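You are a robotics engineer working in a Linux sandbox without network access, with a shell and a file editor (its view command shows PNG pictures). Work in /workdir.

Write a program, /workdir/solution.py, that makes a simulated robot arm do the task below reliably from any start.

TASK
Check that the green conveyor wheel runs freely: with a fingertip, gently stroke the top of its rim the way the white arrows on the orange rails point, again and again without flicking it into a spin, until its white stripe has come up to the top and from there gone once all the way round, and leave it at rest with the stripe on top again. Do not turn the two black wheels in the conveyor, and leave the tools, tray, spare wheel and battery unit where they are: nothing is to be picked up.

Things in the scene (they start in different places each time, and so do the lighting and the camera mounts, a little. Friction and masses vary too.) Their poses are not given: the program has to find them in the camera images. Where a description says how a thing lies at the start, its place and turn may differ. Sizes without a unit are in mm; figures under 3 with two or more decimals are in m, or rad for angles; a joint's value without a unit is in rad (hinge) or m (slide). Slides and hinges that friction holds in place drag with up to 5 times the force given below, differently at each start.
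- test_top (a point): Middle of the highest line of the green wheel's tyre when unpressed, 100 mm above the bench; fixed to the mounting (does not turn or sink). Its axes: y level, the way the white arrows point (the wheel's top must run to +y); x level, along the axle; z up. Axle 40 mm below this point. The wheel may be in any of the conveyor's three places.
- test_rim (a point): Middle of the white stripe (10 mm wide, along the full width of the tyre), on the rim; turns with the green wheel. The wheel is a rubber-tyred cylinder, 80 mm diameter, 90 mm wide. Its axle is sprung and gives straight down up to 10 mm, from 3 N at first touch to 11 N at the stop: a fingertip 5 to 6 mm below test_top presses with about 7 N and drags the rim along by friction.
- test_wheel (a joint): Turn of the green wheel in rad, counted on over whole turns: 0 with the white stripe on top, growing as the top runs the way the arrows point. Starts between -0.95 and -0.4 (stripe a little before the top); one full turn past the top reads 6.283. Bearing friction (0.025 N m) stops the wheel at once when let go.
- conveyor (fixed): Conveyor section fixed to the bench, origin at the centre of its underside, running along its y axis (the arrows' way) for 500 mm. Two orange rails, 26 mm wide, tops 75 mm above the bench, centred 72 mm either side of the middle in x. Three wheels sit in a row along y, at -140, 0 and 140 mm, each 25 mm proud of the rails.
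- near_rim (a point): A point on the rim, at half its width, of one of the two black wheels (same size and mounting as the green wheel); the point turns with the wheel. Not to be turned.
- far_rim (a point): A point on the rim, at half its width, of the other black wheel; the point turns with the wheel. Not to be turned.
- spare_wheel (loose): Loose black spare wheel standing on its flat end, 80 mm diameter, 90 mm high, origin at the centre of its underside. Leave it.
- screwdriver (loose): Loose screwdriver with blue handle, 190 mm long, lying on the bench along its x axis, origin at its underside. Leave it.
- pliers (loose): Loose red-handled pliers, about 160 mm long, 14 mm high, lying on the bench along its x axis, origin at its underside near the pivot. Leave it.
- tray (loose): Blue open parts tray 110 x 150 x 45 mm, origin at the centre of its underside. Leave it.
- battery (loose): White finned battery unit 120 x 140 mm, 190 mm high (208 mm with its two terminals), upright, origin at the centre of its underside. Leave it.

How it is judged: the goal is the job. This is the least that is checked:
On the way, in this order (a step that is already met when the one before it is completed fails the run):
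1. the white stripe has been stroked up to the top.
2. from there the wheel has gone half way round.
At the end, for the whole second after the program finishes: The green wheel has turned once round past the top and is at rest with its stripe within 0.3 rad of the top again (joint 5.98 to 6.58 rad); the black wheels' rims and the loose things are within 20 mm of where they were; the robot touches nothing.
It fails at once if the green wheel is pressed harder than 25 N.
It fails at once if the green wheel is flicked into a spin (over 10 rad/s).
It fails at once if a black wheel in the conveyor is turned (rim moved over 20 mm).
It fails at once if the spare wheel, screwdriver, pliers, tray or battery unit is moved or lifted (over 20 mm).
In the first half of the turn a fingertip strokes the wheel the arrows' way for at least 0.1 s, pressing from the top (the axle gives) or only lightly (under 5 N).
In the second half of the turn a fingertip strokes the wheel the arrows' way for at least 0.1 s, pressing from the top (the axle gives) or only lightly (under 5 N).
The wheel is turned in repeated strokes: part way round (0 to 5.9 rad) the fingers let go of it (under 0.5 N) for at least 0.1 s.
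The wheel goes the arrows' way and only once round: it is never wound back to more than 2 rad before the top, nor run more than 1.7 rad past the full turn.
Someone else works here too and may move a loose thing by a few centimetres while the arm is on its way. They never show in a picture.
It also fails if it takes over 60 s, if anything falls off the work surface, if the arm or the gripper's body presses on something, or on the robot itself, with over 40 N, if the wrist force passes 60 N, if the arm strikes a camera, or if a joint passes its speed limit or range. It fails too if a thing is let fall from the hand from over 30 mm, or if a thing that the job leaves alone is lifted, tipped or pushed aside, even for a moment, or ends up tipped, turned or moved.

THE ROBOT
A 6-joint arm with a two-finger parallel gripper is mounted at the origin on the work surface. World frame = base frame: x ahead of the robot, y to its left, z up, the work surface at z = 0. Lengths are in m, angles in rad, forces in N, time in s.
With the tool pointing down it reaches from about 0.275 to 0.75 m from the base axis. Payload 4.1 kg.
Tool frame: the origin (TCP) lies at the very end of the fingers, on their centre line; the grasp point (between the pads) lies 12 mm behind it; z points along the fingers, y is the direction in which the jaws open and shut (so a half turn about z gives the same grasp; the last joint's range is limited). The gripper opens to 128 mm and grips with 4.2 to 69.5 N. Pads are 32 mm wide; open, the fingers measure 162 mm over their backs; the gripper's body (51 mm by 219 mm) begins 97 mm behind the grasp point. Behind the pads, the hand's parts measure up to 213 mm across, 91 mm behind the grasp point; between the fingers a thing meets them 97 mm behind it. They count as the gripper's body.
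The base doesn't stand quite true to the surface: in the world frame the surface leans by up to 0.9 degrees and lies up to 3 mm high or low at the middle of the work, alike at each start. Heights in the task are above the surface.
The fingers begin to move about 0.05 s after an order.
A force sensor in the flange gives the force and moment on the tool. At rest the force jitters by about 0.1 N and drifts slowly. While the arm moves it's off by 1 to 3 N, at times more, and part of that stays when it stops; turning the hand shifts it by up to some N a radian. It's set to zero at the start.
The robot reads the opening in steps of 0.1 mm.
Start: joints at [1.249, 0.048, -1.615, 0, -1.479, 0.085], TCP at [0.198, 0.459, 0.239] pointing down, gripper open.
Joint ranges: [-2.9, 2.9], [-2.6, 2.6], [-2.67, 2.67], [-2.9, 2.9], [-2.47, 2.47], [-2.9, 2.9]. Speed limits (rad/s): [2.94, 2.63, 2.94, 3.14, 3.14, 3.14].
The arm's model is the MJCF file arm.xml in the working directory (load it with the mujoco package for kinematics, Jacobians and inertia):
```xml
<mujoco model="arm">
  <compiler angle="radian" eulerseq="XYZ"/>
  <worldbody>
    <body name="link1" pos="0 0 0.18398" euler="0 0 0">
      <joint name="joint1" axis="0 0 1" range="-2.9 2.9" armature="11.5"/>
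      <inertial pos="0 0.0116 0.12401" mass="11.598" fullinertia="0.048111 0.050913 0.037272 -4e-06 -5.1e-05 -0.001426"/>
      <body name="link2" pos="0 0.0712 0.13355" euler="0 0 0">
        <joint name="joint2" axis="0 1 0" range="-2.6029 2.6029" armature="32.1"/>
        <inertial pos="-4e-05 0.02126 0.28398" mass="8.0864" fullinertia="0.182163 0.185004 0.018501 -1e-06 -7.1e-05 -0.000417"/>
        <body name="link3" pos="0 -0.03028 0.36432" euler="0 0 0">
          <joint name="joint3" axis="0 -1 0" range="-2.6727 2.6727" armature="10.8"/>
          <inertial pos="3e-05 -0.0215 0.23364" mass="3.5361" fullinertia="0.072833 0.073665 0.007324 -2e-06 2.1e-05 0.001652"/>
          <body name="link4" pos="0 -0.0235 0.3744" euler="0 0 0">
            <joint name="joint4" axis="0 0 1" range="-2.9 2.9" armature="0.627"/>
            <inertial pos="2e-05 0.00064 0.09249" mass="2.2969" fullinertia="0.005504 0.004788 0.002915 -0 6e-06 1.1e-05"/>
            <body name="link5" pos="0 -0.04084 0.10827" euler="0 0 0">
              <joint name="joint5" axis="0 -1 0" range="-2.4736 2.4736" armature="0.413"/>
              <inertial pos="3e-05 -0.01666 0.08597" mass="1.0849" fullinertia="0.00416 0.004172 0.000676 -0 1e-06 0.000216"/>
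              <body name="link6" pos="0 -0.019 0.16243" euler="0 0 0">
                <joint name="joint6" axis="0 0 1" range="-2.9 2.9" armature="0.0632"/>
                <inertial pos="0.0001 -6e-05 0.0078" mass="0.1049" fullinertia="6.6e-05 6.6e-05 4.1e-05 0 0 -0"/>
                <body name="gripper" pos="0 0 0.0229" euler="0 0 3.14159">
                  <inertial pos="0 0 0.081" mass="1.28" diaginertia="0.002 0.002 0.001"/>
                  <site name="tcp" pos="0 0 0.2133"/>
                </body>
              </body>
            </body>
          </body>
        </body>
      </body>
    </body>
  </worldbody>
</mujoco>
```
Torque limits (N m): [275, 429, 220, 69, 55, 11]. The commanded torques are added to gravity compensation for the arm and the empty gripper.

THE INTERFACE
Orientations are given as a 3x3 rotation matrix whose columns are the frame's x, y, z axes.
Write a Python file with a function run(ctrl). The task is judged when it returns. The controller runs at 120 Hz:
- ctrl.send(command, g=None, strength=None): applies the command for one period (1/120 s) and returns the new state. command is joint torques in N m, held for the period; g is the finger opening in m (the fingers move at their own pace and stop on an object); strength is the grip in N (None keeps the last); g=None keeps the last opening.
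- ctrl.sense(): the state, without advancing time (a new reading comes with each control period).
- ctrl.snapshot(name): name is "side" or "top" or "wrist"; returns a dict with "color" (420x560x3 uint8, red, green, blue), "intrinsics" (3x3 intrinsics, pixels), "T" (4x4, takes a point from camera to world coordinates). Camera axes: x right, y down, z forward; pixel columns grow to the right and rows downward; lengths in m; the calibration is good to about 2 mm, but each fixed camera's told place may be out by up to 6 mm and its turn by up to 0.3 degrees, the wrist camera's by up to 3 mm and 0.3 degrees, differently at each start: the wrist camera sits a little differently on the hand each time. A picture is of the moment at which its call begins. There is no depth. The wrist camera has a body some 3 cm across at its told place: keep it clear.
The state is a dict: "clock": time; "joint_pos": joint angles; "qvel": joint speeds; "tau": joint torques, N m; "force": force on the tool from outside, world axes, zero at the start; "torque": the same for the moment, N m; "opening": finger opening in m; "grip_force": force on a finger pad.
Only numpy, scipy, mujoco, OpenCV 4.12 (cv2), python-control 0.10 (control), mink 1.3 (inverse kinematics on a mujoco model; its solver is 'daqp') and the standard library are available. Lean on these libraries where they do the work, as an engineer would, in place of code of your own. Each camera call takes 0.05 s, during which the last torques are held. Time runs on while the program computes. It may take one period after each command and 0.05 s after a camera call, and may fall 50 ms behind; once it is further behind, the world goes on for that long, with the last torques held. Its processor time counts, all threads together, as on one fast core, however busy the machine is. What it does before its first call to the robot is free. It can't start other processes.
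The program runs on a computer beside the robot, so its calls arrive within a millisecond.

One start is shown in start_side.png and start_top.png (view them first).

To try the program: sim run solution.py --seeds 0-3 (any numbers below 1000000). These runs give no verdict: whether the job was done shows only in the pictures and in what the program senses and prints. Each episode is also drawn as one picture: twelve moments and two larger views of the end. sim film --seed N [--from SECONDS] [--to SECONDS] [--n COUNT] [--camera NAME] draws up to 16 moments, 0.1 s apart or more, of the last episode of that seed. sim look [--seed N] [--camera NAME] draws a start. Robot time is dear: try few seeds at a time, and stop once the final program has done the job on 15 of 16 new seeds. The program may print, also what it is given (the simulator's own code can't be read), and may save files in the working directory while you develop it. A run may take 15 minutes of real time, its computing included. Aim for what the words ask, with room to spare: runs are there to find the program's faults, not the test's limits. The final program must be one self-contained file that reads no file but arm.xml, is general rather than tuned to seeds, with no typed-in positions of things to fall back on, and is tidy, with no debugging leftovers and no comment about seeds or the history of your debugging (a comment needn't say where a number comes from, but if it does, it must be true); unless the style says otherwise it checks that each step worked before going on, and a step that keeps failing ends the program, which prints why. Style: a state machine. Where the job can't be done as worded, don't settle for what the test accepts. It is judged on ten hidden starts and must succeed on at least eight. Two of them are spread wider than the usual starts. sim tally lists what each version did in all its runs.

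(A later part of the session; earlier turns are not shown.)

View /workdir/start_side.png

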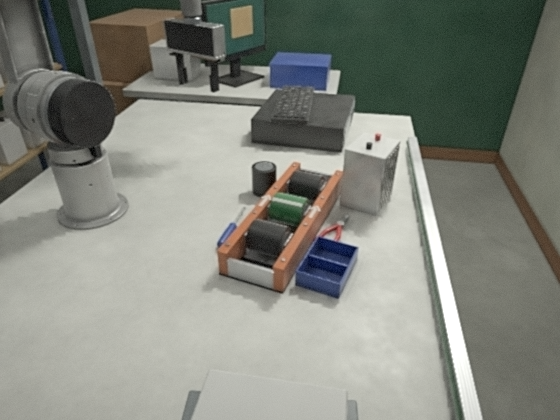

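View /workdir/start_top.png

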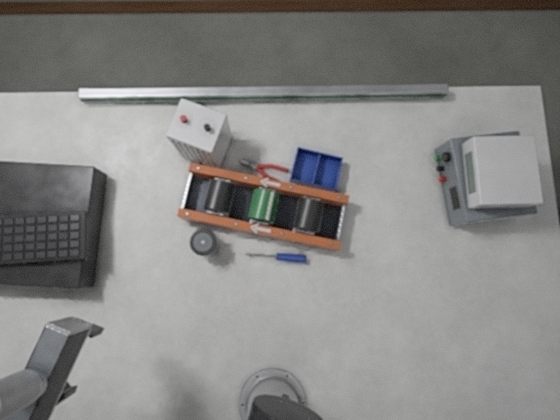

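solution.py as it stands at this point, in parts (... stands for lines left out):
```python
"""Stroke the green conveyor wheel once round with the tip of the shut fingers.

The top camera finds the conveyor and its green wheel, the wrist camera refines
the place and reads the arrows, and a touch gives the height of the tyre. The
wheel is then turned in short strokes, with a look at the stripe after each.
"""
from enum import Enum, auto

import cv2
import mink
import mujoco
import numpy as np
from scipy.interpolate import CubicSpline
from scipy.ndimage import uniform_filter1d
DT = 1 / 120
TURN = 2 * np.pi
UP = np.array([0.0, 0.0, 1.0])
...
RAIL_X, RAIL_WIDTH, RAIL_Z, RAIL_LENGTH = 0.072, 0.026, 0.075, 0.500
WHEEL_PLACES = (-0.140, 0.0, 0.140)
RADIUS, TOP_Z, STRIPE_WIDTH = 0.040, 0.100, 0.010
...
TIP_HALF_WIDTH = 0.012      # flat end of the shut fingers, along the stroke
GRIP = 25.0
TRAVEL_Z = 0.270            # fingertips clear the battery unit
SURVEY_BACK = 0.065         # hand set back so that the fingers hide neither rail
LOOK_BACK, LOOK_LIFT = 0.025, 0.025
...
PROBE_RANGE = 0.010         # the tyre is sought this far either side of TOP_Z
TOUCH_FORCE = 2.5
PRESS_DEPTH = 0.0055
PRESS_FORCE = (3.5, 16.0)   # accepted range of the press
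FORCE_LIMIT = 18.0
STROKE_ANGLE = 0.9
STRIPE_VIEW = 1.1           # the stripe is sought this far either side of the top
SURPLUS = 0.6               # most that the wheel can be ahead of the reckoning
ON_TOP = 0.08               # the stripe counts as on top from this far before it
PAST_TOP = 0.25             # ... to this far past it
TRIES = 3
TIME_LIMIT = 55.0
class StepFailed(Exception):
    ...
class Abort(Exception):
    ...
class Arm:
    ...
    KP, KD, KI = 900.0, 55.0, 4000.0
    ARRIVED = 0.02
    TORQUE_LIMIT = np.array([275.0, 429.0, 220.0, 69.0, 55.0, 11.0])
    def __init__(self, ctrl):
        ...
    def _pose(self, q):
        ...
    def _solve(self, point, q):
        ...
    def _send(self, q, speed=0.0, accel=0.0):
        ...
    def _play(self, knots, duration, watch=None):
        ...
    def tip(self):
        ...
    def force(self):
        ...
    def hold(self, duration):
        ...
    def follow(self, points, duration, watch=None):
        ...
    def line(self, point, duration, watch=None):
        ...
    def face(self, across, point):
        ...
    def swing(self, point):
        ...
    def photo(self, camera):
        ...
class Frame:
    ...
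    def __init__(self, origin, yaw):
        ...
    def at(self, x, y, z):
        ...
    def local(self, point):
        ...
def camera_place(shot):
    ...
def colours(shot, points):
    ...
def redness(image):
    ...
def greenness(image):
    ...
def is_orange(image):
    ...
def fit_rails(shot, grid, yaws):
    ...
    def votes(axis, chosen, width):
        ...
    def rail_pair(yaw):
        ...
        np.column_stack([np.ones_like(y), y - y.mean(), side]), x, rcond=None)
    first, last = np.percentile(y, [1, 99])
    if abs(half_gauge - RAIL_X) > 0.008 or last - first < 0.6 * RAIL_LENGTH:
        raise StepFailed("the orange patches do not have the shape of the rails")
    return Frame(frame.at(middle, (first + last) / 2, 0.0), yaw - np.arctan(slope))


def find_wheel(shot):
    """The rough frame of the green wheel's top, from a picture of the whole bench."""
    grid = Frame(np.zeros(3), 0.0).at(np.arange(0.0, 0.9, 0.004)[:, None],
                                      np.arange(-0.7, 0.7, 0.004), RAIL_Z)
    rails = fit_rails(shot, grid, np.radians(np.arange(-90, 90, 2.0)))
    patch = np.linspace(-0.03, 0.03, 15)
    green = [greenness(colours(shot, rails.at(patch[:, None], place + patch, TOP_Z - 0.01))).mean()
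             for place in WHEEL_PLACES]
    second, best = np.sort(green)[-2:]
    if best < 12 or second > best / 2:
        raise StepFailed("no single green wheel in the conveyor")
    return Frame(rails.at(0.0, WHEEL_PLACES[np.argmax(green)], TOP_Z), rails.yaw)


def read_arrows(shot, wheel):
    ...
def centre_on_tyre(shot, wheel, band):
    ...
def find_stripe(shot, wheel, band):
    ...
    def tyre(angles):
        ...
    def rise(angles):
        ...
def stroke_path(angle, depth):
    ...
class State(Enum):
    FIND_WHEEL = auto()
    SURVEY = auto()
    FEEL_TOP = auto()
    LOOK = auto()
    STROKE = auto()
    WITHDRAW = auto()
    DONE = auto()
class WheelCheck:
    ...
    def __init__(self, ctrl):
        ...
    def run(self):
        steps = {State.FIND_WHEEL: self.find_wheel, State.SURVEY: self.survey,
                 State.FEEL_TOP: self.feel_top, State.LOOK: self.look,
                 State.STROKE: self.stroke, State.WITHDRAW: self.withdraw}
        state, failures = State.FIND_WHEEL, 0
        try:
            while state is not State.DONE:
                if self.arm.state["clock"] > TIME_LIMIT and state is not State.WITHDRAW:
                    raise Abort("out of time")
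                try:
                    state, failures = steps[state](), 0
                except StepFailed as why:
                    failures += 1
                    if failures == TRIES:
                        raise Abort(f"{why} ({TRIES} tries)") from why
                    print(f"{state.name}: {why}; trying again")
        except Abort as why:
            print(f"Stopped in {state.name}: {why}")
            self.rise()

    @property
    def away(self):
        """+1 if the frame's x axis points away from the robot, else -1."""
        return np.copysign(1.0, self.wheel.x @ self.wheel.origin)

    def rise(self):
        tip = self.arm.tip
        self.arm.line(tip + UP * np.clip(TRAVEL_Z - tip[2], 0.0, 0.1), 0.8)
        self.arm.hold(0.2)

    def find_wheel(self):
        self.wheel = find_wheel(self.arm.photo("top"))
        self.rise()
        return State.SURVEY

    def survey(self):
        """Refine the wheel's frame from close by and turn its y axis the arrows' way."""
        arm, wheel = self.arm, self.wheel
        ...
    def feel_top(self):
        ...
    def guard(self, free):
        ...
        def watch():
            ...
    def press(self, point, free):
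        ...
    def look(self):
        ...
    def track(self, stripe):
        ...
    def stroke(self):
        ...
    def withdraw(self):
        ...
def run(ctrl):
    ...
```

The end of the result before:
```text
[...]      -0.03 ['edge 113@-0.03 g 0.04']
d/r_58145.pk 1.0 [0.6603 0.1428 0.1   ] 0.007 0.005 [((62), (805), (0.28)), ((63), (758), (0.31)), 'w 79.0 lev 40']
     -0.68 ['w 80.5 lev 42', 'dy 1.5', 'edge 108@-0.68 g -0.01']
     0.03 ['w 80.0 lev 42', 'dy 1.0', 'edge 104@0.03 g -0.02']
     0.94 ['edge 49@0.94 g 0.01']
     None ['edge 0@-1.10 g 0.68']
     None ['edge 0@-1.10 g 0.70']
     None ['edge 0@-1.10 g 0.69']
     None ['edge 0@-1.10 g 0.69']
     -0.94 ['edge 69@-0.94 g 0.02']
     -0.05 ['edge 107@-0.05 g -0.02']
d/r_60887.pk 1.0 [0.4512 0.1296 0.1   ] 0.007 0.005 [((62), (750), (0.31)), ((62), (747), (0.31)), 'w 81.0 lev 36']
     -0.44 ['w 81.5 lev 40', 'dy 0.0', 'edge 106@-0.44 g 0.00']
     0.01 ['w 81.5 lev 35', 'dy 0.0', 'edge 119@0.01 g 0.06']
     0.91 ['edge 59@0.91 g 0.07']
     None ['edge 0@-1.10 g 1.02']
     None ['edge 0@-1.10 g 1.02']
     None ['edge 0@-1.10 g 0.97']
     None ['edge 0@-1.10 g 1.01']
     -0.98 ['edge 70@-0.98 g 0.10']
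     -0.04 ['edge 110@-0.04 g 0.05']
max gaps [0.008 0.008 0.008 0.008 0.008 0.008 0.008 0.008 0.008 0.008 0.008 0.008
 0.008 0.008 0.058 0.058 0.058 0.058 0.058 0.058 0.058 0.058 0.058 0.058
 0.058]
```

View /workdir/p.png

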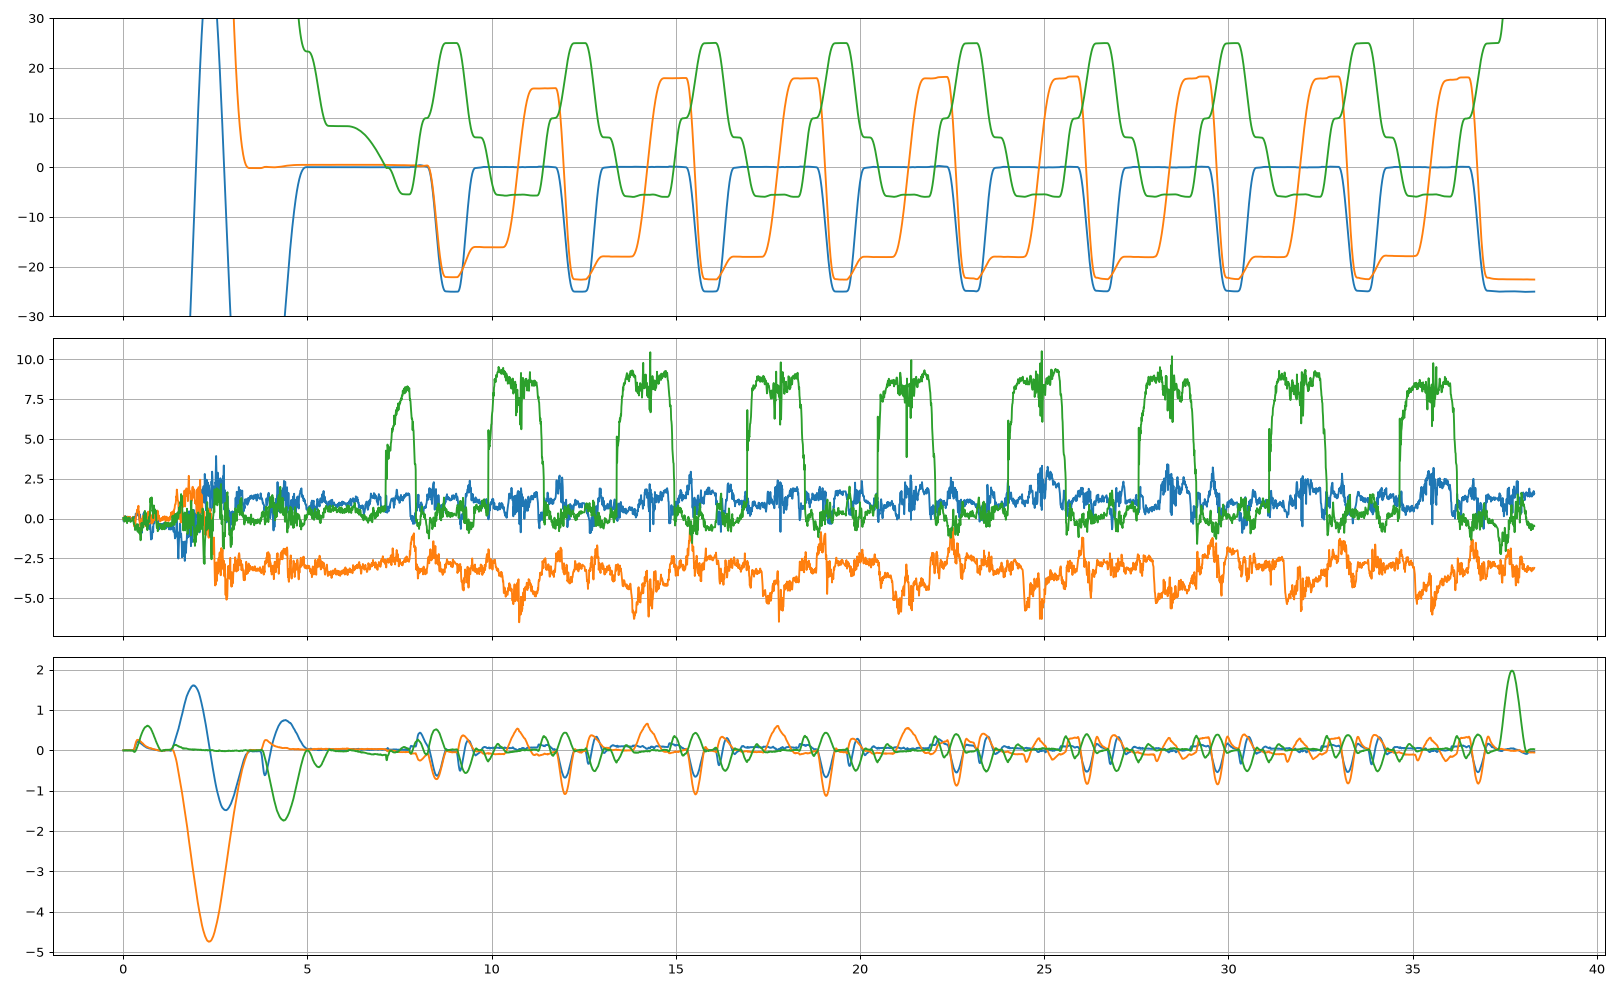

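```bash
cd /workdir; python3 - <<'E'
s=open('solution.py').read()
s=s.replace("from enum import","from contextlib import suppress\nfrom enum import")
s=s.replace('''{why}")
            self.rise()''','''{why}")
            with suppress(Abort):
                self.rise()''')
s=s.replace('''    def rise(self):
''','''    def rise(self):
        """Go straight up, by at most 0.1 m, towards the travel height."""
''')
s=s.replace('''    def find_wheel(self):
        self.wheel = find_wheel(''','''    def find_wheel(self):
        """Find the green wheel roughly, while the arm is still out of the picture."""
        self.wheel = locate_wheel(''').replace("def find_wheel(shot)","def locate_wheel(shot)")
open('solution.py','w').write(s)
import solution as S,numpy as np,itertools
class C:
    def sense(s): return dict(joint_pos=np.array([1.249,0.048,-1.615,0,-1.479,0.085]),qvel=np.zeros(6))
worst=[9,0,0]
for x,y,yaw in itertools.product((.36,.5,.62,.72),(-.35,-.15,0,.2,.38),(-.9,-.45,0,.45,.9)):
    if np.hypot(x,y)>.76: continue
    a=S.Arm(C());Q=[];V=[]
    def snd(q,v=np.zeros(6),ac=0): a.target=q;a.state['joint_pos']=q;Q.append(q);V.append(v)
    a._send=snd;w=S.Frame([x,y,.1],yaw)
    try:
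        t=a.tip;a.line(np.r_[t[:2],.27],.8);Q.clear();a.face(w.x,w.origin);a.swing(w.at(-.065*np.sign(w.x@w.origin),0,.17))
        worst[0]=min(worst[0],min(a._pose(q).translation()[2] for q in Q[::10]))
        a.line(w.at(0,0,.025),1.3);a.line(w.at(0,.02,-.006),.5);a.line(w.at(-.025,-.02,.125),.8)
        worst[1]=max(worst[1],np.abs(V).max());worst[2]=max(worst[2],np.abs(Q).max())
    except S.Abort as e: print(x,y,yaw,e)
print(worst)
E
cat solution.py
```

```text
[np.float64(0.2699837889927853), np.float64(1.3503359302213715), np.float64(2.2397904564580884)]
"""Stroke the green conveyor wheel once round with the tip of the shut fingers.

The top camera finds the conveyor and its green wheel, the wrist camera refines
the place and reads the arrows, and a touch gives the height of the tyre. The
wheel is then turned in short strokes, with a look at the stripe after each.
"""
from contextlib import suppress
from enum import Enum, auto

import cv2
import mink
import mujoco
import numpy as np
from scipy.interpolate import CubicSpline
from scipy.ndimage import uniform_filter1d

DT = 1 / 120
TURN = 2 * np.pi
UP = np.array([0.0, 0.0, 1.0])

# Conveyor
RAIL_X, RAIL_WIDTH, RAIL_Z, RAIL_LENGTH = 0.072, 0.026, 0.075, 0.500
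WHEEL_PLACES = (-0.140, 0.0, 0.140)
RADIUS, TOP_Z, STRIPE_WIDTH = 0.040, 0.100, 0.010

# Hand
TIP_HALF_WIDTH = 0.012      # flat end of the shut fingers, along the stroke
GRIP = 25.0
TRAVEL_Z = 0.270            # fingertips clear the battery unit
SURVEY_BACK = 0.065         # hand set back so that the fingers hide neither rail
LOOK_BACK, LOOK_LIFT = 0.025, 0.025

# Strokes
PROBE_RANGE = 0.010         # the tyre is sought this far either side of TOP_Z
TOUCH_FORCE = 2.5
PRESS_DEPTH = 0.0055
PRESS_FORCE = (3.5, 16.0)   # accepted range of the press
FORCE_LIMIT = 18.0
STROKE_ANGLE = 0.9
STRIPE_VIEW = 1.1           # the stripe is sought this far either side of the top
SURPLUS = 0.6               # most that the wheel can be ahead of the reckoning
ON_TOP = 0.08               # the stripe counts as on top from this far before it
PAST_TOP = 0.25             # ... to this far past it

TRIES = 3
TIME_LIMIT = 55.0


class StepFailed(Exception):
    """A step did not work; it may be tried again."""


class Abort(Exception):
    """It is not safe or not possible to go on."""


class Arm:
    """Computed-torque control along fingertip paths, with the tool pointing down."""

    KP, KD, KI = 900.0, 55.0, 4000.0
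    ARRIVED = 0.02
    TORQUE_LIMIT = np.array([275.0, 429.0, 220.0, 69.0, 55.0, 11.0])

    def __init__(self, ctrl):
        self.model = mujoco.MjModel.from_xml_path("arm.xml")
        self.model.opt.gravity[:] = 0
        self.data = mujoco.MjData(self.model)
        self.config = mink.Configuration(self.model)
        self.task = mink.FrameTask("tcp", "site", position_cost=1.0, orientation_cost=0.3)
        self.limits = [mink.ConfigurationLimit(self.model)]
        self.ctrl = ctrl
        self.state = ctrl.sense()
        self.target = np.array(self.state["joint_pos"])
        self.integral = np.zeros(6)
        self.rotation = self._pose(self.target).rotation()

    def _pose(self, q):
        self.config.update(q)
        return self.config.get_transform_frame_to_world("tcp", "site")

    def _solve(self, point, q):
        self.task.set_target(mink.SE3.from_rotation_and_translation(self.rotation, point))
        self.config.update(q)
        for _ in range(40):
            if np.abs(self.task.compute_error(self.config)).max() < 2e-5:
                return self.config.q
            step = mink.solve_ik(self.config, [self.task], 1.0, "daqp", 1e-8, limits=self.limits)
            self.config.integrate_inplace(step / max(1.0, np.abs(step).max() / 0.4), 1.0)
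        raise Abort(f"the point {np.round(point, 3)} is out of reach")

    def _send(self, q, speed=0.0, accel=0.0):
        self.target = q
        error = q - self.state["joint_pos"]
        self.integral += error * DT
        self.data.qpos[:] = self.state["joint_pos"]
        self.data.qvel[:] = self.state["qvel"]
        self.data.qacc[:] = (accel + self.KP * error + self.KI * self.integral
                             + self.KD * (speed - self.data.qvel))
        mujoco.mj_inverse(self.model, self.data)
        torque = np.clip(self.data.qfrc_inverse, -self.TORQUE_LIMIT, self.TORQUE_LIMIT)
        self.state = self.ctrl.send(torque, g=0.0, strength=GRIP)

    def _play(self, knots, duration, watch=None):
        """Pass through joint knots with minimum-jerk timing; True if `watch` stopped it."""
        path = CubicSpline(np.linspace(0, 1, len(knots)), knots)
        u = np.linspace(0, 1, round(duration / DT) + 1)[1:, None]
        s = (10 * u**3 - 15 * u**4 + 6 * u**5).ravel()
        ds = 30 * u**2 * (1 - u)**2 / duration
        dds = 60 * u * (1 - u) * (1 - 2 * u) / duration**2
        for q, speed, accel in zip(path(s), path(s, 1) * ds, path(s, 2) * ds**2 + path(s, 1) * dds):
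            self._send(q, speed, accel)
            if watch is not None and watch():
                return True
        if np.abs(self.target - self.state["joint_pos"]).max() > self.ARRIVED:
            raise Abort("the arm has not reached its target")
        return False

    @property
    def tip(self):
        return self._pose(self.state["joint_pos"]).translation()

    @property
    def force(self):
        return np.array(self.state["force"])

    def hold(self, duration):
        """Keep still and return the mean force."""
        forces = []
        for _ in range(round(duration / DT)):
            self._send(self.target)
            forces.append(self.force)
        return np.mean(forces, axis=0)

    def follow(self, points, duration, watch=None):
        """Move the fingertip from where it is through evenly spaced points."""
        knots = [self.target]
        for point in points:
            knots.append(self._solve(point, knots[-1]))
        return self._play(knots, duration, watch)

    def line(self, point, duration, watch=None):
        start = self._pose(self.target).translation()
        return self.follow(np.linspace(start, point, 3)[1:], duration, watch)

    def face(self, across, point):
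        """In the moves to come, keep the tool's x axis along +-`across`, outward at `point`."""
        x = across * np.copysign(1.0, across @ point)
        self.rotation = mink.SO3.from_matrix(np.column_stack([x, np.cross(-UP, x), -UP]))

    def swing(self, point):
        """Move the fingertip to `point` in joint space."""
        seed = self.target.copy()
        seed[0] = np.arctan2(point[1], point[0])
        goal = self._solve(point, seed)
        self._play([self.target, goal], 0.8 + np.abs(goal - self.target).max())

    def photo(self, camera):
        self.hold(0.2)
        shot = self.ctrl.snapshot(camera)
        self.state = self.ctrl.sense()
        return shot


class Frame:
    """A level frame: x along the axles, y along the conveyor, z up."""

    def __init__(self, origin, yaw):
        self.origin = np.array(origin, float)
        self.yaw = yaw
        self.x = np.array([np.cos(yaw), np.sin(yaw), 0.0])
        self.y = np.cross(UP, self.x)

    def at(self, x, y, z):
        """World coordinates of local ones, which broadcast against each other."""
        local = np.stack(np.broadcast_arrays(x, y, z), axis=-1)
        return self.origin + local @ np.array([self.x, self.y, UP])

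    def local(self, point):
        return np.array([self.x, self.y, UP]) @ (point - self.origin)


def camera_place(shot):
    return np.asarray(shot["T"])[:3, 3]


def colours(shot, points):
    """The picture's colours at a 2-D grid of world points."""
    to_pixels = np.asarray(shot["intrinsics"]) @ np.asarray(shot["T"])[:3, :3].T
    rays = (points - camera_place(shot)) @ to_pixels.T
    pixels = (rays[..., :2] / rays[..., 2:]).astype(np.float32)
    return cv2.remap(shot["color"], pixels, None, cv2.INTER_LINEAR)


# Colours are told by channel differences, which white glare hardly changes.
def redness(image):
    return image[..., 0].astype(float) - image[..., 2]


def greenness(image):
    return image[..., 1] - (image[..., 0].astype(float) + image[..., 2]) / 2


def is_orange(image):
    hue = cv2.cvtColor(image, cv2.COLOR_RGB2HSV)[..., 0]
    return (redness(image) > 40) & (hue >= 5) & (hue <= 20)


def fit_rails(shot, grid, yaws):
    """The frame midway between the two orange rails, centred on their visible length."""
    points = grid[is_orange(colours(shot, grid))]
    if len(points) < 300:
        raise StepFailed("no orange rails in the picture")
    cell = 0.002
    edges = np.arange(-1.2, 1.2, cell)
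    gauge = round(2 * RAIL_X / cell)

    def votes(axis, chosen, width):
        counts = np.bincount(((chosen @ axis - edges[0]) / cell).astype(int), minlength=len(edges))
        return uniform_filter1d(counts.astype(float), round(width / cell))

    def rail_pair(yaw):
        band = votes(Frame(np.zeros(3), yaw).x, points[::3], RAIL_WIDTH)
        both = np.minimum(band[:-gauge], band[gauge:])
        return both.max(), edges[both.argmax()] + RAIL_X, yaw

    _, middle, yaw = max(map(rail_pair, yaws))
    frame = Frame(np.zeros(3), yaw)
    points = points[np.abs(np.abs(points @ frame.x - middle) - RAIL_X) < 0.8 * RAIL_WIDTH]
    centre = edges[votes(frame.y, points, RAIL_LENGTH).argmax()]
    points = points[np.abs(points @ frame.y - centre) < RAIL_LENGTH / 2 + 0.02]
    x, y = points @ frame.x, points @ frame.y
    side = np.sign(x - middle)
    (middle, slope, half_gauge), *_ = np.linalg.lstsq(
        np.column_stack([np.ones_like(y), y - y.mean(), side]), x, rcond=None)
    first, last = np.percentile(y, [1, 99])
    if abs(half_gauge - RAIL_X) > 0.008 or last - first < 0.6 * RAIL_LENGTH:
        raise StepFailed("the orange patches do not have the shape of the rails")
    return Frame(frame.at(middle, (first + last) / 2, 0.0), yaw - np.arctan(slope))


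def locate_wheel(shot):
    """The rough frame of the green wheel's top, from a picture of the whole bench."""
    grid = Frame(np.zeros(3), 0.0).at(np.arange(0.0, 0.9, 0.004)[:, None],
                                      np.arange(-0.7, 0.7, 0.004), RAIL_Z)
    rails = fit_rails(shot, grid, np.radians(np.arange(-90, 90, 2.0)))
    patch = np.linspace(-0.03, 0.03, 15)
    green = [greenness(colours(shot, rails.at(patch[:, None], place + patch, TOP_Z - 0.01))).mean()
             for place in WHEEL_PLACES]
    second, best = np.sort(green)[-2:]
    if best < 12 or second > best / 2:
        raise StepFailed("no single green wheel in the conveyor")
    return Frame(rails.at(0.0, WHEEL_PLACES[np.argmax(green)], TOP_Z), rails.yaw)


def read_arrows(shot, wheel):
    """+1 if the white arrows point along the frame's y axis, -1 if against it."""
    across, along = np.arange(-0.010, 0.0105, 0.001), np.arange(-0.25, 0.25, 0.001)
    signs = []
    for rail in (-RAIL_X, RAIL_X):
        strip = colours(shot, wheel.at(rail + across[:, None], along, RAIL_Z - TOP_Z))
        orange = is_orange(strip)
        if not orange.any():
            continue
        white = redness(strip) < 0.5 * np.median(redness(strip)[orange])
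        count, labels, stats, _ = cv2.connectedComponentsWithStats(white.astype(np.uint8))
        for label in range(1, count):
            start, _, length, _, area = stats[label]
            on_rail = start > 0 and start + length < len(along)
            if on_rail and 40 < length < 100 and area > 250:
                rows, columns = np.nonzero(labels == label)
                # The barbs, far from the arrow's centre line, lie towards its head.
                lean = np.corrcoef(np.abs(rows - rows.mean()), columns)[0, 1]
                if abs(lean) > 0.08:
                    signs.append(np.sign(lean))
    if len(set(signs)) != 1:
        raise StepFailed("the arrows on the rails cannot be read")
    return signs[0]


def centre_on_tyre(shot, wheel, band):
    """Shift the frame along y onto the axle, going by the green tyre's +y outline.

    The other outline is only used as a check: the stripe may lie on it while
    it is still before the top.
    """
    along = np.arange(-0.07, 0.07, 0.0005)
    green = greenness(colours(shot, wheel.at(band[:, None], along, -RADIUS))).mean(axis=0)
    level = np.median(green[np.abs(along) < 0.8 * RADIUS])
    if level < 12:
        raise StepFailed("the wrist camera does not see the green wheel")
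    first, last = along[green > 0.35 * level][[0, -1]]
    if not 1.5 * RADIUS < last - first < 2.25 * RADIUS:
        raise StepFailed(f"the green patch is {1e3 * (last - first):.0f} mm across, unlike the wheel")
    _, eye_y, eye_z = wheel.local(camera_place(shot))
    slant = np.arctan2(last - eye_y, eye_z + RADIUS)
    return Frame(wheel.at(0.0, last - RADIUS / np.cos(slant), 0.0), wheel.yaw)


def find_stripe(shot, wheel, band):
    """The stripe's angle from the top, or None if it is out of sight.

    Unlike a highlight on the tyre, the stripe has no green in it and has two
    sharp edges a known distance apart.
    """
    def tyre(angles):
        points = wheel.at(band[:, None], RADIUS * np.sin(angles), RADIUS * (np.cos(angles) - 1))
        return colours(shot, points).mean(axis=0)

    def rise(angles):
        return tyre(angles + 0.05)[:, 0] - tyre(angles - 0.05)[:, 0]

    half = STRIPE_WIDTH / RADIUS / 2
    angles = np.arange(-STRIPE_VIEW, STRIPE_VIEW, 0.01)
    green = uniform_filter1d(greenness(tyre(angles)), 11)
    edges = (rise(angles - half) - rise(angles + half)) / 2
    edges[green > 0.35 * np.median(green)] = 0.0
    best = edges.argmax()
    return angles[best] if edges[best] > 25 else None


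def stroke_path(angle, depth):
    """Fingertip (y, z), from the top of the tyre, that roll the wheel on by `angle`.

    The flat of the tip rolls over the top; before and after that, one of its
    edges carries the rim along an arc.
    """
    roll = np.linspace(-angle / 2, angle / 2, 7)
    flat = np.clip(RADIUS * roll, -TIP_HALF_WIDTH, TIP_HALF_WIDTH)
    arc = roll - flat / RADIUS
    return flat + RADIUS * np.sin(arc), RADIUS * (np.cos(arc) - 1) - depth


class State(Enum):
    FIND_WHEEL = auto()
    SURVEY = auto()
    FEEL_TOP = auto()
    LOOK = auto()
    STROKE = auto()
    WITHDRAW = auto()
    DONE = auto()


class WheelCheck:
    """The state machine: each step checks its result and returns the next state."""

    def __init__(self, ctrl):
        self.arm = Arm(ctrl)
        self.wheel = None       # frame at the top of the green tyre
        self.camera_y = None    # wrist camera's place along the conveyor, from the fingertip
        self.angle = None       # turn of the wheel, 0 with the stripe first on top
        self.in_sight = False   # the stripe was seen at the last look
        self.goal = 0.0         # first the top, then once round
        self.last_stroke = 0.0  # the turn that the last stroke was to give
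        self.stalls = 0         # strokes in a row that the wheel did not follow

    def run(self):
        steps = {State.FIND_WHEEL: self.find_wheel, State.SURVEY: self.survey,
                 State.FEEL_TOP: self.feel_top, State.LOOK: self.look,
                 State.STROKE: self.stroke, State.WITHDRAW: self.withdraw}
        state, failures = State.FIND_WHEEL, 0
        try:
            while state is not State.DONE:
                if self.arm.state["clock"] > TIME_LIMIT and state is not State.WITHDRAW:
                    raise Abort("out of time")
                try:
                    state, failures = steps[state](), 0
                except StepFailed as why:
                    failures += 1
                    if failures == TRIES:
                        raise Abort(f"{why} ({TRIES} tries)") from why
                    print(f"{state.name}: {why}; trying again")
        except Abort as why:
            print(f"Stopped in {state.name}: {why}")
            with suppress(Abort):
                self.rise()

    @property
    def away(self):
        """+1 if the frame's x axis points away from the robot, else -1."""
        return np.copysign(1.0, self.wheel.x @ self.wheel.origin)

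    def rise(self):
        """Go straight up, by at most 0.1 m, towards the travel height."""
        tip = self.arm.tip
        self.arm.line(tip + UP * np.clip(TRAVEL_Z - tip[2], 0.0, 0.1), 0.8)
        self.arm.hold(0.2)

    def find_wheel(self):
        """Find the green wheel roughly, while the arm is still out of the picture."""
        self.wheel = locate_wheel(self.arm.photo("top"))
        self.rise()
        return State.SURVEY

    def survey(self):
        """Refine the wheel's frame from close by and turn its y axis the arrows' way."""
        arm, wheel = self.arm, self.wheel
        arm.face(wheel.x, wheel.origin)
        arm.swing(wheel.at(-self.away * SURVEY_BACK, 0.0, TRAVEL_Z - TOP_Z))
        shot = arm.photo("wrist")
        if arm.state["opening"] > 0.003:
            raise StepFailed("the fingers have not shut")
        grid = wheel.at(np.arange(-0.12, 0.12, 0.002)[:, None], np.arange(-0.4, 0.4, 0.003),
                        RAIL_Z - TOP_Z)
        rails = fit_rails(shot, grid, wheel.yaw + np.radians(np.arange(-3.0, 3.5, 1.0)))
        wheel = Frame(rails.at(0.0, rails.local(wheel.origin)[1], TOP_Z), rails.yaw)
        if read_arrows(shot, wheel) < 0:
            wheel = Frame(wheel.origin, wheel.yaw + np.pi)
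        self.wheel = wheel = centre_on_tyre(shot, wheel, np.linspace(-0.03, 0.03, 31))
        self.camera_y = (camera_place(shot) - arm.tip) @ wheel.y
        arm.face(wheel.x, wheel.origin)
        arm.line(wheel.at(0.0, 0.0, LOOK_LIFT), 1.3, self.guard(arm.force))
        return State.FEEL_TOP

    def feel_top(self):
        """Find the height of the tyre by touch, and check that its axle gives."""
        arm = self.arm
        arm.line(self.wheel.at(0.0, 0.0, PROBE_RANGE), 0.6)
        arm.hold(0.2)
        free = arm.hold(0.15)
        touched = arm.line(self.wheel.at(0.0, 0.0, -PROBE_RANGE), 2.6,
                           lambda: arm.force[2] - free[2] > TOUCH_FORCE)
        if not touched:
            raise StepFailed("no touch at the height of the tyre")
        wheel = Frame(self.wheel.at(0.0, 0.0, self.wheel.local(arm.tip)[2]), self.wheel.yaw)
        self.press(wheel.at(0.0, 0.0, -PRESS_DEPTH), free)
        self.wheel = wheel
        arm.line(wheel.at(0.0, 0.0, PROBE_RANGE), 0.5)
        print(f"Top of the tyre at {np.round(wheel.origin, 4)}, "
              f"arrows heading {np.degrees(np.arctan2(wheel.y[1], wheel.y[0])):.1f} deg")
        return State.LOOK

    def guard(self, free):
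        """A watch for a move in contact, which aborts on too great a force."""
        def watch():
            if np.linalg.norm(self.arm.force - free) > FORCE_LIMIT:
                raise Abort(f"more than {FORCE_LIMIT:.0f} N on the fingertip")
        return watch

    def press(self, point, free):
        """Press down to `point`; let go again if the force is not the axle spring's."""
        self.arm.line(point, 0.5, self.guard(free))
        force = (self.arm.hold(0.1) - free)[2]
        if not PRESS_FORCE[0] < force < PRESS_FORCE[1]:
            self.arm.line(point + UP * (PRESS_DEPTH + PROBE_RANGE), 0.5)
            raise StepFailed(f"the fingertip presses with {force:.1f} N")

    def look(self):
        """Look at the stripe from above the axle and decide what comes next."""
        self.arm.line(self.wheel.at(-self.away * LOOK_BACK, -self.camera_y, LOOK_LIFT), 0.55)
        shot = self.arm.photo("wrist")
        band = self.away * np.linspace(0.0, 0.03, 21)
        if self.goal == 0.0:
            self.wheel = centre_on_tyre(shot, self.wheel, band)
        self.track(find_stripe(shot, self.wheel, band))
        print(f"Wheel at {self.angle:.2f} rad ({'seen' if self.in_sight else 'reckoned'})")
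        if self.in_sight and self.angle > self.goal - ON_TOP:
            if self.goal == TURN:
                if self.angle > TURN + PAST_TOP:
                    raise Abort("the stripe has run past the top")
                return State.WITHDRAW
            self.goal = TURN
        return State.STROKE

    def track(self, stripe):
        """Count the turn on from the last stroke and, where it is in sight, the stripe."""
        if self.angle is None:
            if stripe is None:
                raise StepFailed("the white stripe is not to be seen")
            self.angle, self.in_sight = stripe, True
            return
        expected = self.angle + self.last_stroke
        if stripe is not None and not self.in_sight and TURN + stripe > expected + SURPLUS:
            stripe = None       # too early to be the stripe coming round again
        if stripe is None:
            from_top = expected - TURN * round(expected / TURN)
            if self.in_sight and abs(from_top) < 0.7 * STRIPE_VIEW:
                raise StepFailed("the stripe should be in sight but is not")
            if expected > TURN + 1.0:
                raise Abort("the stripe has not come round again")
            self.angle, self.in_sight = expected, False
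            return
        angle = stripe + TURN * round((expected - stripe) / TURN)
        stalled = self.in_sight and angle - self.angle < 0.25 * self.last_stroke
        self.stalls = self.stalls + 1 if stalled else 0
        if self.stalls == TRIES:
            raise Abort("the wheel does not follow the fingertip: it does not run freely")
        self.angle, self.in_sight = angle, True

    def stroke(self):
        """Press on the tyre, roll it the arrows' way and let go."""
        arm, wheel = self.arm, self.wheel
        angle = STROKE_ANGLE
        if self.in_sight:
            angle = min(angle, self.goal - self.angle)
        ys, zs = stroke_path(angle, PRESS_DEPTH)
        path = wheel.at(0.0, ys, zs)
        arm.line(wheel.at(0.0, ys[0], 0.006), 0.55)
        free = arm.hold(0.1)
        self.press(path[0], free)
        arm.follow(path[1:], 0.4 + 0.6 * angle, self.guard(free))
        pressed = arm.hold(0.05)
        arm.line(wheel.at(0.0, ys[-1], PROBE_RANGE), 0.45)
        if (pressed - arm.hold(0.05))[2] < TOUCH_FORCE:
            raise Abort("the fingertip lost the tyre during a stroke, or has not let go of it")
        self.last_stroke = angle
        return State.LOOK

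    def withdraw(self):
        self.rise()
        print(f"Done: the wheel went once round and rests with its stripe "
              f"{self.angle - TURN:+.2f} rad from the top")
        return State.DONE


def run(ctrl):
    WheelCheck(ctrl).run()
```

```bash
cd /workdir; sim run solution.py --seeds 1000-1007 | tee f1.txt | grep -v reckoned
```

```text
seed 1000: ran (39.13 s)
  peaks (forces smoothed over 0.04 s; joint_speed as a share of its limit): {'wrist_N': 10.06, 'joint_speed': 0.31}
  printed:
    Top of the tyre at [0.4013 0.1556 0.0998], arrows heading 102.3 deg
    Wheel at -0.95 rad (seen)
    Wheel at -0.04 rad (seen)
    Wheel at 0.87 rad (seen)
    Wheel at 5.32 rad (seen)
    Wheel at 6.22 rad (seen)
    Done: the wheel went once round and rests with its stripe -0.06 rad from the top
seed 1001: ran (39.32 s)
  peaks (forces smoothed over 0.04 s; joint_speed as a share of its limit): {'wrist_N': 8.77, 'joint_speed': 0.37}
  printed:
    Top of the tyre at [0.449  0.022  0.1012], arrows heading 100.5 deg
    Wheel at -0.80 rad (seen)
    Wheel at 0.04 rad (seen)
    Wheel at 0.98 rad (seen)
    Wheel at 5.42 rad (seen)
    Wheel at 6.29 rad (seen)
    Done: the wheel went once round and rests with its stripe +0.01 rad from the top
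seed 1002: ran (39.06 s)
  peaks (forces smoothed over 0.04 s; joint_speed as a share of its limit): {'wrist_N': 8.48, 'joint_speed': 0.36}
  printed:
    Top of the tyre at [0.6373 0.0661 0.1011], arrows heading 68.5 deg
    Wheel at -0.44 rad (seen)
    Wheel at 0.02 rad (seen)
    Wheel at 0.94 rad (seen)
    Wheel at 5.36 rad (seen)
    Wheel at 6.27 rad (seen)
    Done: the wheel went once round and rests with its stripe -0.01 rad from the top
seed 1003: ran (39.68 s)
  peaks (forces smoothed over 0.04 s; joint_speed as a share of its limit): {'wrist_N': 8.39, 'joint_speed': 0.42}
  printed:
    Top of the tyre at [ 0.451  -0.1607  0.1024], arrows heading 84.0 deg
    Wheel at -0.85 rad (seen)
    Wheel at -0.02 rad (seen)
    Wheel at 0.91 rad (seen)
    Wheel at 5.40 rad (seen)
    Wheel at 6.26 rad (seen)
    Done: the wheel went once round and rests with its stripe -0.02 rad from the top
seed 1004: ran (39.28 s)
  peaks (forces smoothed over 0.04 s; joint_speed as a share of its limit): {'wrist_N': 8.3, 'joint_speed': 0.39}
  printed:
    Top of the tyre at [ 0.5086 -0.0527  0.1017], arrows heading 87.5 deg
    Wheel at -0.47 rad (seen)
    Wheel at 0.02 rad (seen)
    Wheel at 0.97 rad (seen)
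    Wheel at 5.38 rad (seen)
    Wheel at 6.32 rad (seen)
    Done: the wheel went once round and rests with its stripe +0.04 rad from the top
seed 1005: ran (39.06 s)
  peaks (forces smoothed over 0.04 s; joint_speed as a share of its limit): {'wrist_N': 9.9, 'joint_speed': 0.31}
  printed:
    Top of the tyre at [0.4545 0.1773 0.0998], arrows heading 105.9 deg
    Wheel at -0.74 rad (seen)
    Wheel at 0.03 rad (seen)
    Wheel at 0.95 rad (seen)
    Wheel at 5.38 rad (seen)
    Wheel at 6.28 rad (seen)
    Done: the wheel went once round and rests with its stripe +0.00 rad from the top
seed 1006: ran (39.56 s)
  peaks (forces smoothed over 0.04 s; joint_speed as a share of its limit): {'wrist_N': 8.84, 'joint_speed': 0.4}
  printed:
    Top of the tyre at [ 0.4833 -0.1213  0.102 ], arrows heading 68.4 deg
    Wheel at -0.84 rad (seen)
    Wheel at 0.02 rad (seen)
    Wheel at 0.92 rad (seen)
    Wheel at 5.41 rad (seen)
    Wheel at 6.28 rad (seen)
    Done: the wheel went once round and rests with its stripe +0.00 rad from the top
seed 1007: ran (39.24 s)
  peaks (forces smoothed over 0.04 s; joint_speed as a share of its limit): {'wrist_N': 10.42, 'joint_speed': 0.38}
  printed:
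    Top of the tyre at [ 0.4949 -0.0063  0.1014], arrows heading 92.9 deg
    Wheel at -0.56 rad (seen)
    Wheel at 0.01 rad (seen)
    Wheel at 0.93 rad (seen)
    Wheel at 5.39 rad (seen)
    Wheel at 6.25 rad (seen)
    Done: the wheel went once round and rests with its stripe -0.03 rad from the top
seed 1000 drawn, picture: /workdir/pics/film_20_1000.png
seed 1001 drawn, picture: /workdir/pics/film_20_1001.png
seed 1002 drawn, picture: /workdir/pics/film_20_1002.png
seed 1003 drawn, picture: /workdir/pics/film_20_1003.png
seed 1004 drawn, picture: /workdir/pics/film_20_1004.png
seed 1005 drawn, picture: /workdir/pics/film_20_1005.png
seed 1006 drawn, picture: /workdir/pics/film_20_1006.png
seed 1007 drawn, picture: /workdir/pics/film_20_1007.png
8 run
```

```bash
cd /workdir; sim run solution.py --seeds 1008-1015 | tee f2.txt | grep -v reckoned; sim tally; python3 -c "
import cv2,glob,numpy as np
f=[glob.glob(f'pics/film_*_{s}.png')[0] for s in range(1000,1016)];I=[cv2.imread(x) for x in f]
o=[i[675:1000,:600] for i in I];o=[cv2.resize(x,None,fx=.75,fy=.75,interpolation=cv2.INTER_AREA) for x in o]
cv2.imwrite('m.png',np.vstack([np.hstack(o[i:i+4]) for i in range(0,16,4)]))
o=[np.hstack([i[40:190,100:270],i[490:640,1000:1170]]) for i in I];o=[cv2.resize(x,None,fx=1.4,fy=1.4) for x in o]
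cv2.imwrite('p.png',np.vstack([np.hstack(o[i:i+4]) for i in range(0,16,4)]))"
```

View /workdir/m.png

View /workdir/p.png

```text
seed 1008: ran (39.64 s)
  peaks (forces smoothed over 0.04 s; joint_speed as a share of its limit): {'wrist_N': 7.87, 'joint_speed': 0.43}
  printed:
    Top of the tyre at [ 0.5156 -0.2638  0.1031], arrows heading 68.8 deg
    Wheel at -0.67 rad (seen)
    Wheel at 0.02 rad (seen)
    Wheel at 0.94 rad (seen)
    Wheel at 5.40 rad (seen)
    Wheel at 6.30 rad (seen)
    Done: the wheel went once round and rests with its stripe +0.02 rad from the top
seed 1009: ran (39.28 s)
  peaks (forces smoothed over 0.04 s; joint_speed as a share of its limit): {'wrist_N': 8.09, 'joint_speed': 0.4}
  printed:
    Top of the tyre at [ 0.6154 -0.0959  0.1025], arrows heading 96.5 deg
    Wheel at -0.45 rad (seen)
    Wheel at 0.00 rad (seen)
    Wheel at 0.92 rad (seen)
    Wheel at 5.41 rad (seen)
    Wheel at 6.26 rad (seen)
    Done: the wheel went once round and rests with its stripe -0.02 rad from the top
seed 1010: ran (39.34 s)
  peaks (forces smoothed over 0.04 s; joint_speed as a share of its limit): {'wrist_N': 9.54, 'joint_speed': 0.36}
  printed:
    Top of the tyre at [0.5525 0.1028 0.1006], arrows heading 130.0 deg
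    Wheel at -0.85 rad (seen)
    Wheel at -0.04 rad (seen)
    Wheel at 0.88 rad (seen)
    Wheel at 5.32 rad (seen)
    Wheel at 6.20 rad (seen)
    Done: the wheel went once round and rests with its stripe -0.08 rad from the top
seed 1011: ran (39.78 s)
  peaks (forces smoothed over 0.04 s; joint_speed as a share of its limit): {'wrist_N': 8.47, 'joint_speed': 0.44}
  printed:
    Top of the tyre at [ 0.412  -0.2467  0.1026], arrows heading 78.6 deg
    Wheel at -0.66 rad (seen)
    Wheel at -0.01 rad (seen)
    Wheel at 0.89 rad (seen)
    Wheel at 5.36 rad (seen)
    Wheel at 6.26 rad (seen)
    Done: the wheel went once round and rests with its stripe -0.02 rad from the top
seed 1012: ran (38.98 s)
  peaks (forces smoothed over 0.04 s; joint_speed as a share of its limit): {'wrist_N': 8.67, 'joint_speed': 0.32}
  printed:
    Top of the tyre at [0.5083 0.1769 0.1001], arrows heading 90.1 deg
    Wheel at -0.61 rad (seen)
    Wheel at 0.04 rad (seen)
    Wheel at 0.92 rad (seen)
    Wheel at 5.34 rad (seen)
    Wheel at 6.25 rad (seen)
    Done: the wheel went once round and rests with its stripe -0.03 rad from the top
seed 1013: ran (39.67 s)
  peaks (forces smoothed over 0.04 s; joint_speed as a share of its limit): {'wrist_N': 8.56, 'joint_speed': 0.42}
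  printed:
    Top of the tyre at [ 0.6401 -0.1792  0.1029], arrows heading 103.0 deg
    Wheel at -0.89 rad (seen)
    Wheel at 0.00 rad (seen)
    Wheel at 0.93 rad (seen)
    Wheel at 5.39 rad (seen)
    Wheel at 6.28 rad (seen)
    Done: the wheel went once round and rests with its stripe +0.00 rad from the top
seed 1014: ran (39.28 s)
  peaks (forces smoothed over 0.04 s; joint_speed as a share of its limit): {'wrist_N': 8.5, 'joint_speed': 0.4}
  printed:
    Top of the tyre at [ 0.546  -0.0526  0.1017], arrows heading 109.1 deg
    Wheel at -0.45 rad (seen)
    Wheel at 0.02 rad (seen)
    Wheel at 0.95 rad (seen)
    Wheel at 5.41 rad (seen)
    Wheel at 6.27 rad (seen)
    Done: the wheel went once round and rests with its stripe -0.01 rad from the top
seed 1015: ran (39.3 s)
  peaks (forces smoothed over 0.04 s; joint_speed as a share of its limit): {'wrist_N': 8.21, 'joint_speed': 0.39}
  printed:
    Top of the tyre at [ 0.4485 -0.0649  0.1016], arrows heading 75.9 deg
    Wheel at -0.54 rad (seen)
    Wheel at 0.01 rad (seen)
    Wheel at 0.92 rad (seen)
    Wheel at 5.36 rad (seen)
    Wheel at 6.31 rad (seen)
    Done: the wheel went once round and rests with its stripe +0.03 rad from the top
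seed 1008 drawn, picture: /workdir/pics/film_28_1008.png
seed 1009 drawn, picture: /workdir/pics/film_28_1009.png
seed 1010 drawn, picture: /workdir/pics/film_28_1010.png
seed 1011 drawn, picture: /workdir/pics/film_28_1011.png
seed 1012 drawn, picture: /workdir/pics/film_28_1012.png
seed 1013 drawn, picture: /workdir/pics/film_28_1013.png
seed 1014 drawn, picture: /workdir/pics/film_28_1014.png
seed 1015 drawn, picture: /workdir/pics/film_28_1015.png
8 run
version 1, ex1.py: 1 runs, on seeds 7; peak wrist force 1 N, highest fall 0 mm, largest shift of a thing to be left alone 0 mm
version 2, dev.py: 11 runs, on seeds 4,6-7,9,12,22-23,40; peak wrist force 10 N, highest fall 0 mm, largest shift of a thing to be left alone 0 mm
version 3, solution.py as it stands: 16 runs, on seeds 1000-1015; peak wrist force 10 N, highest fall 0 mm, largest shift of a thing to be left alone 0 mm
```

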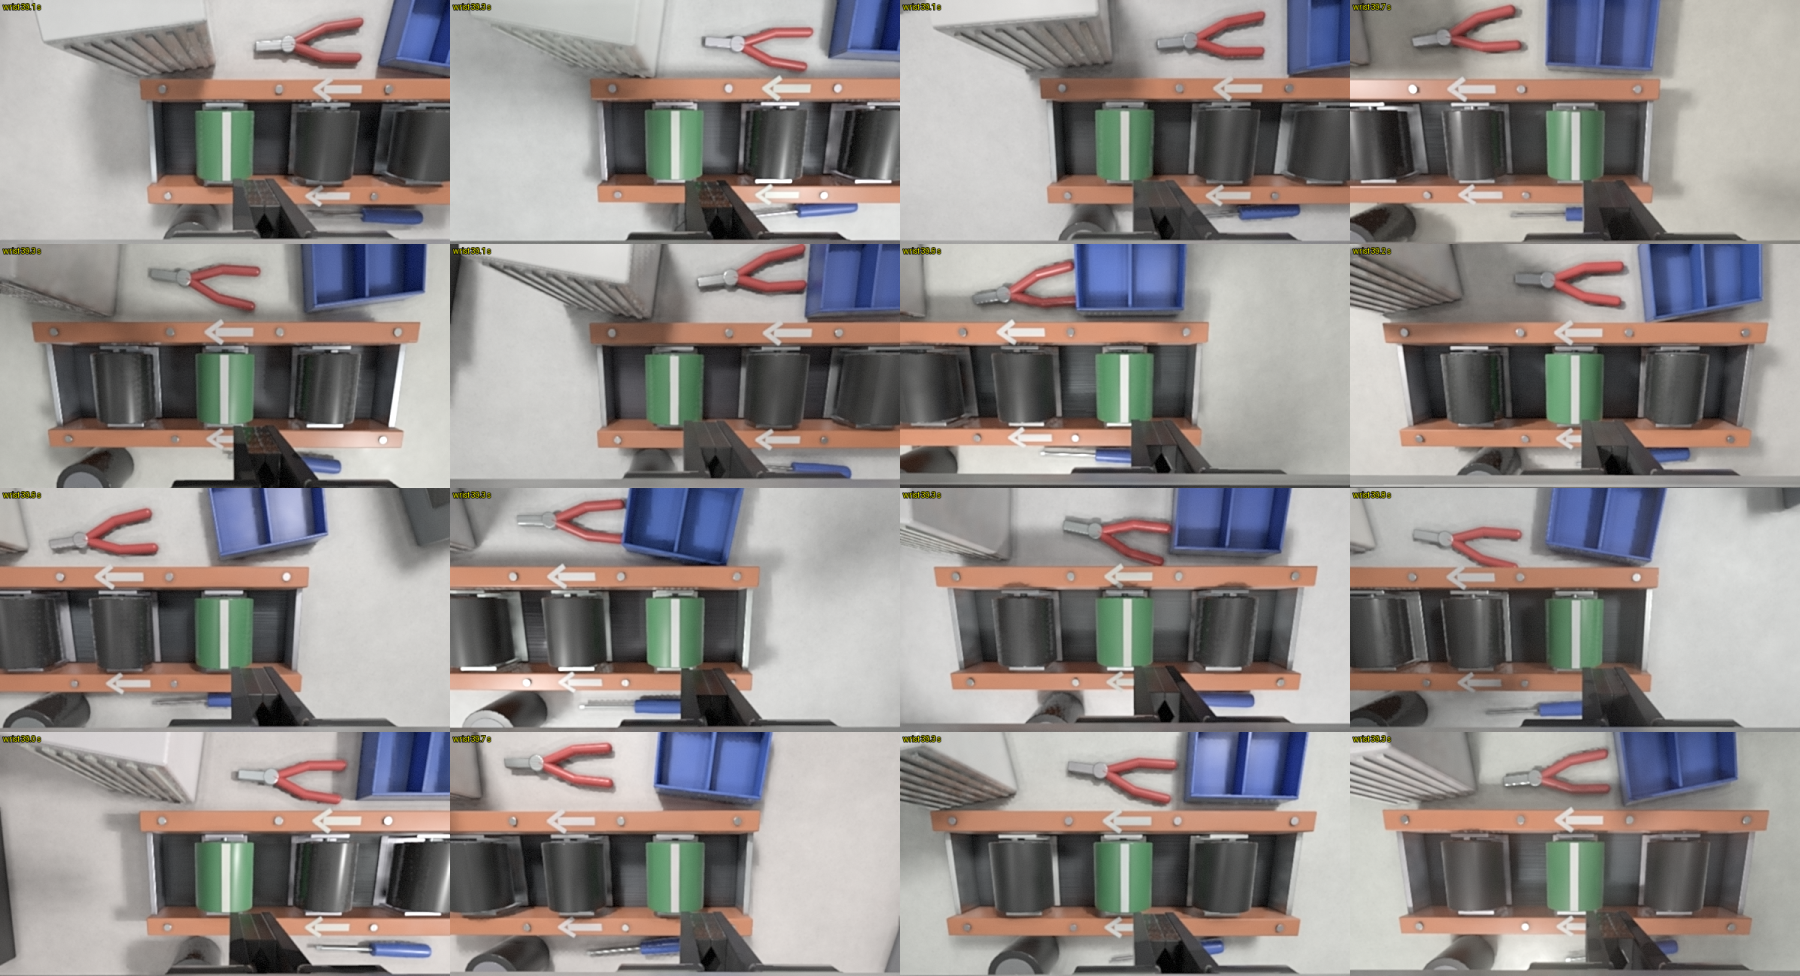

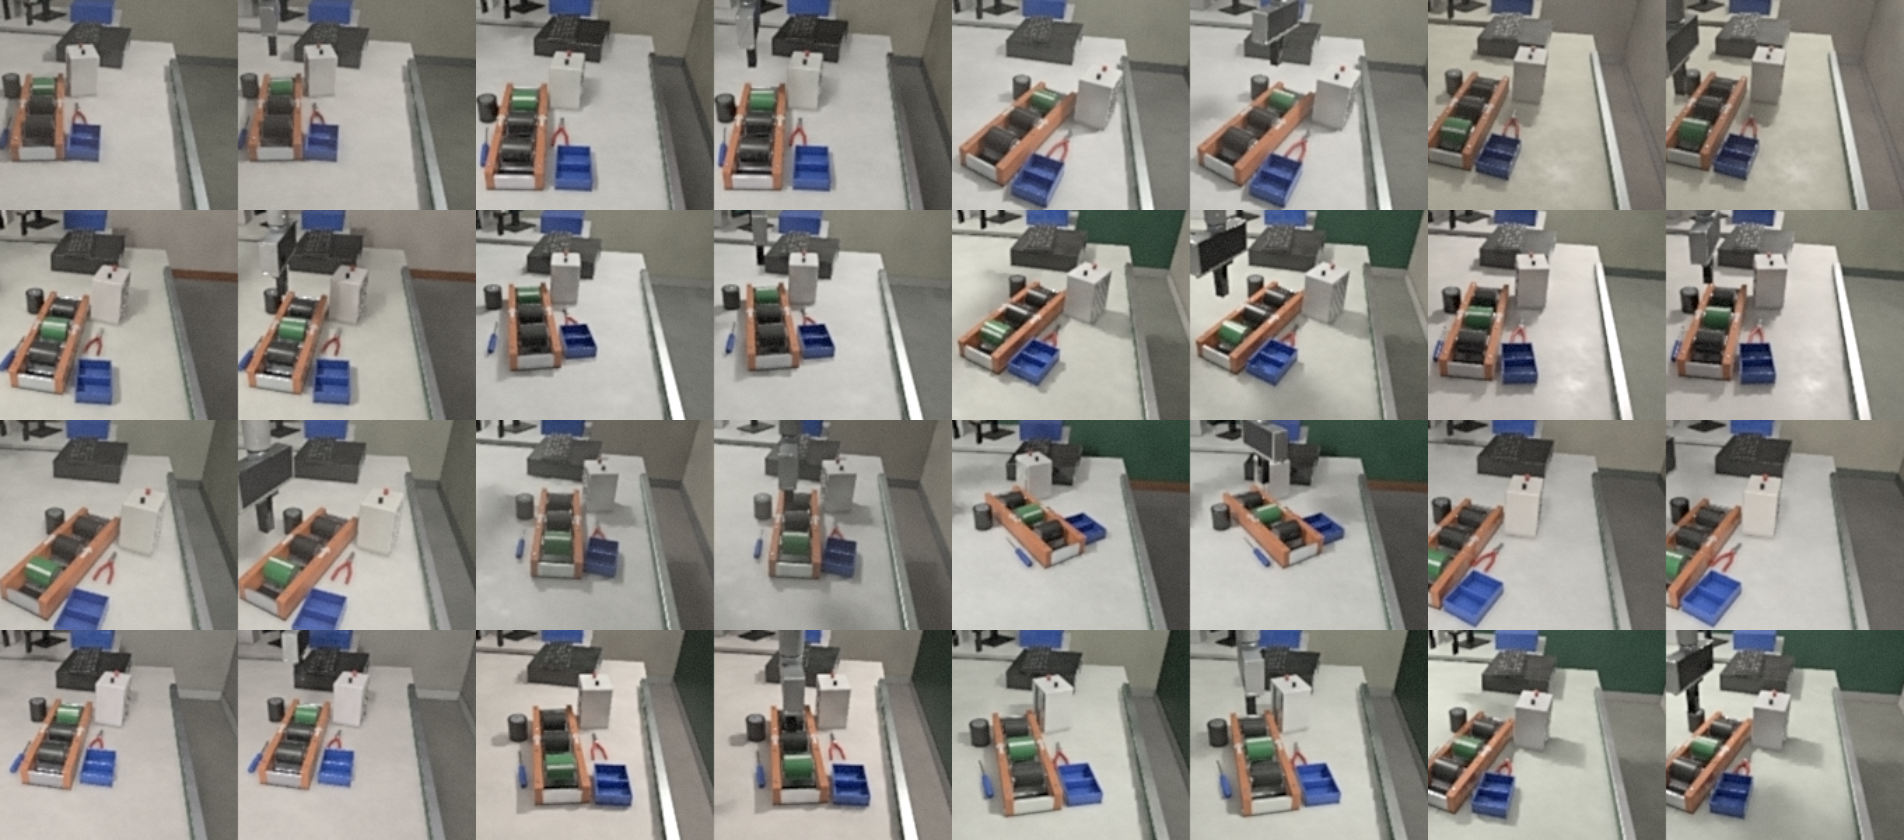

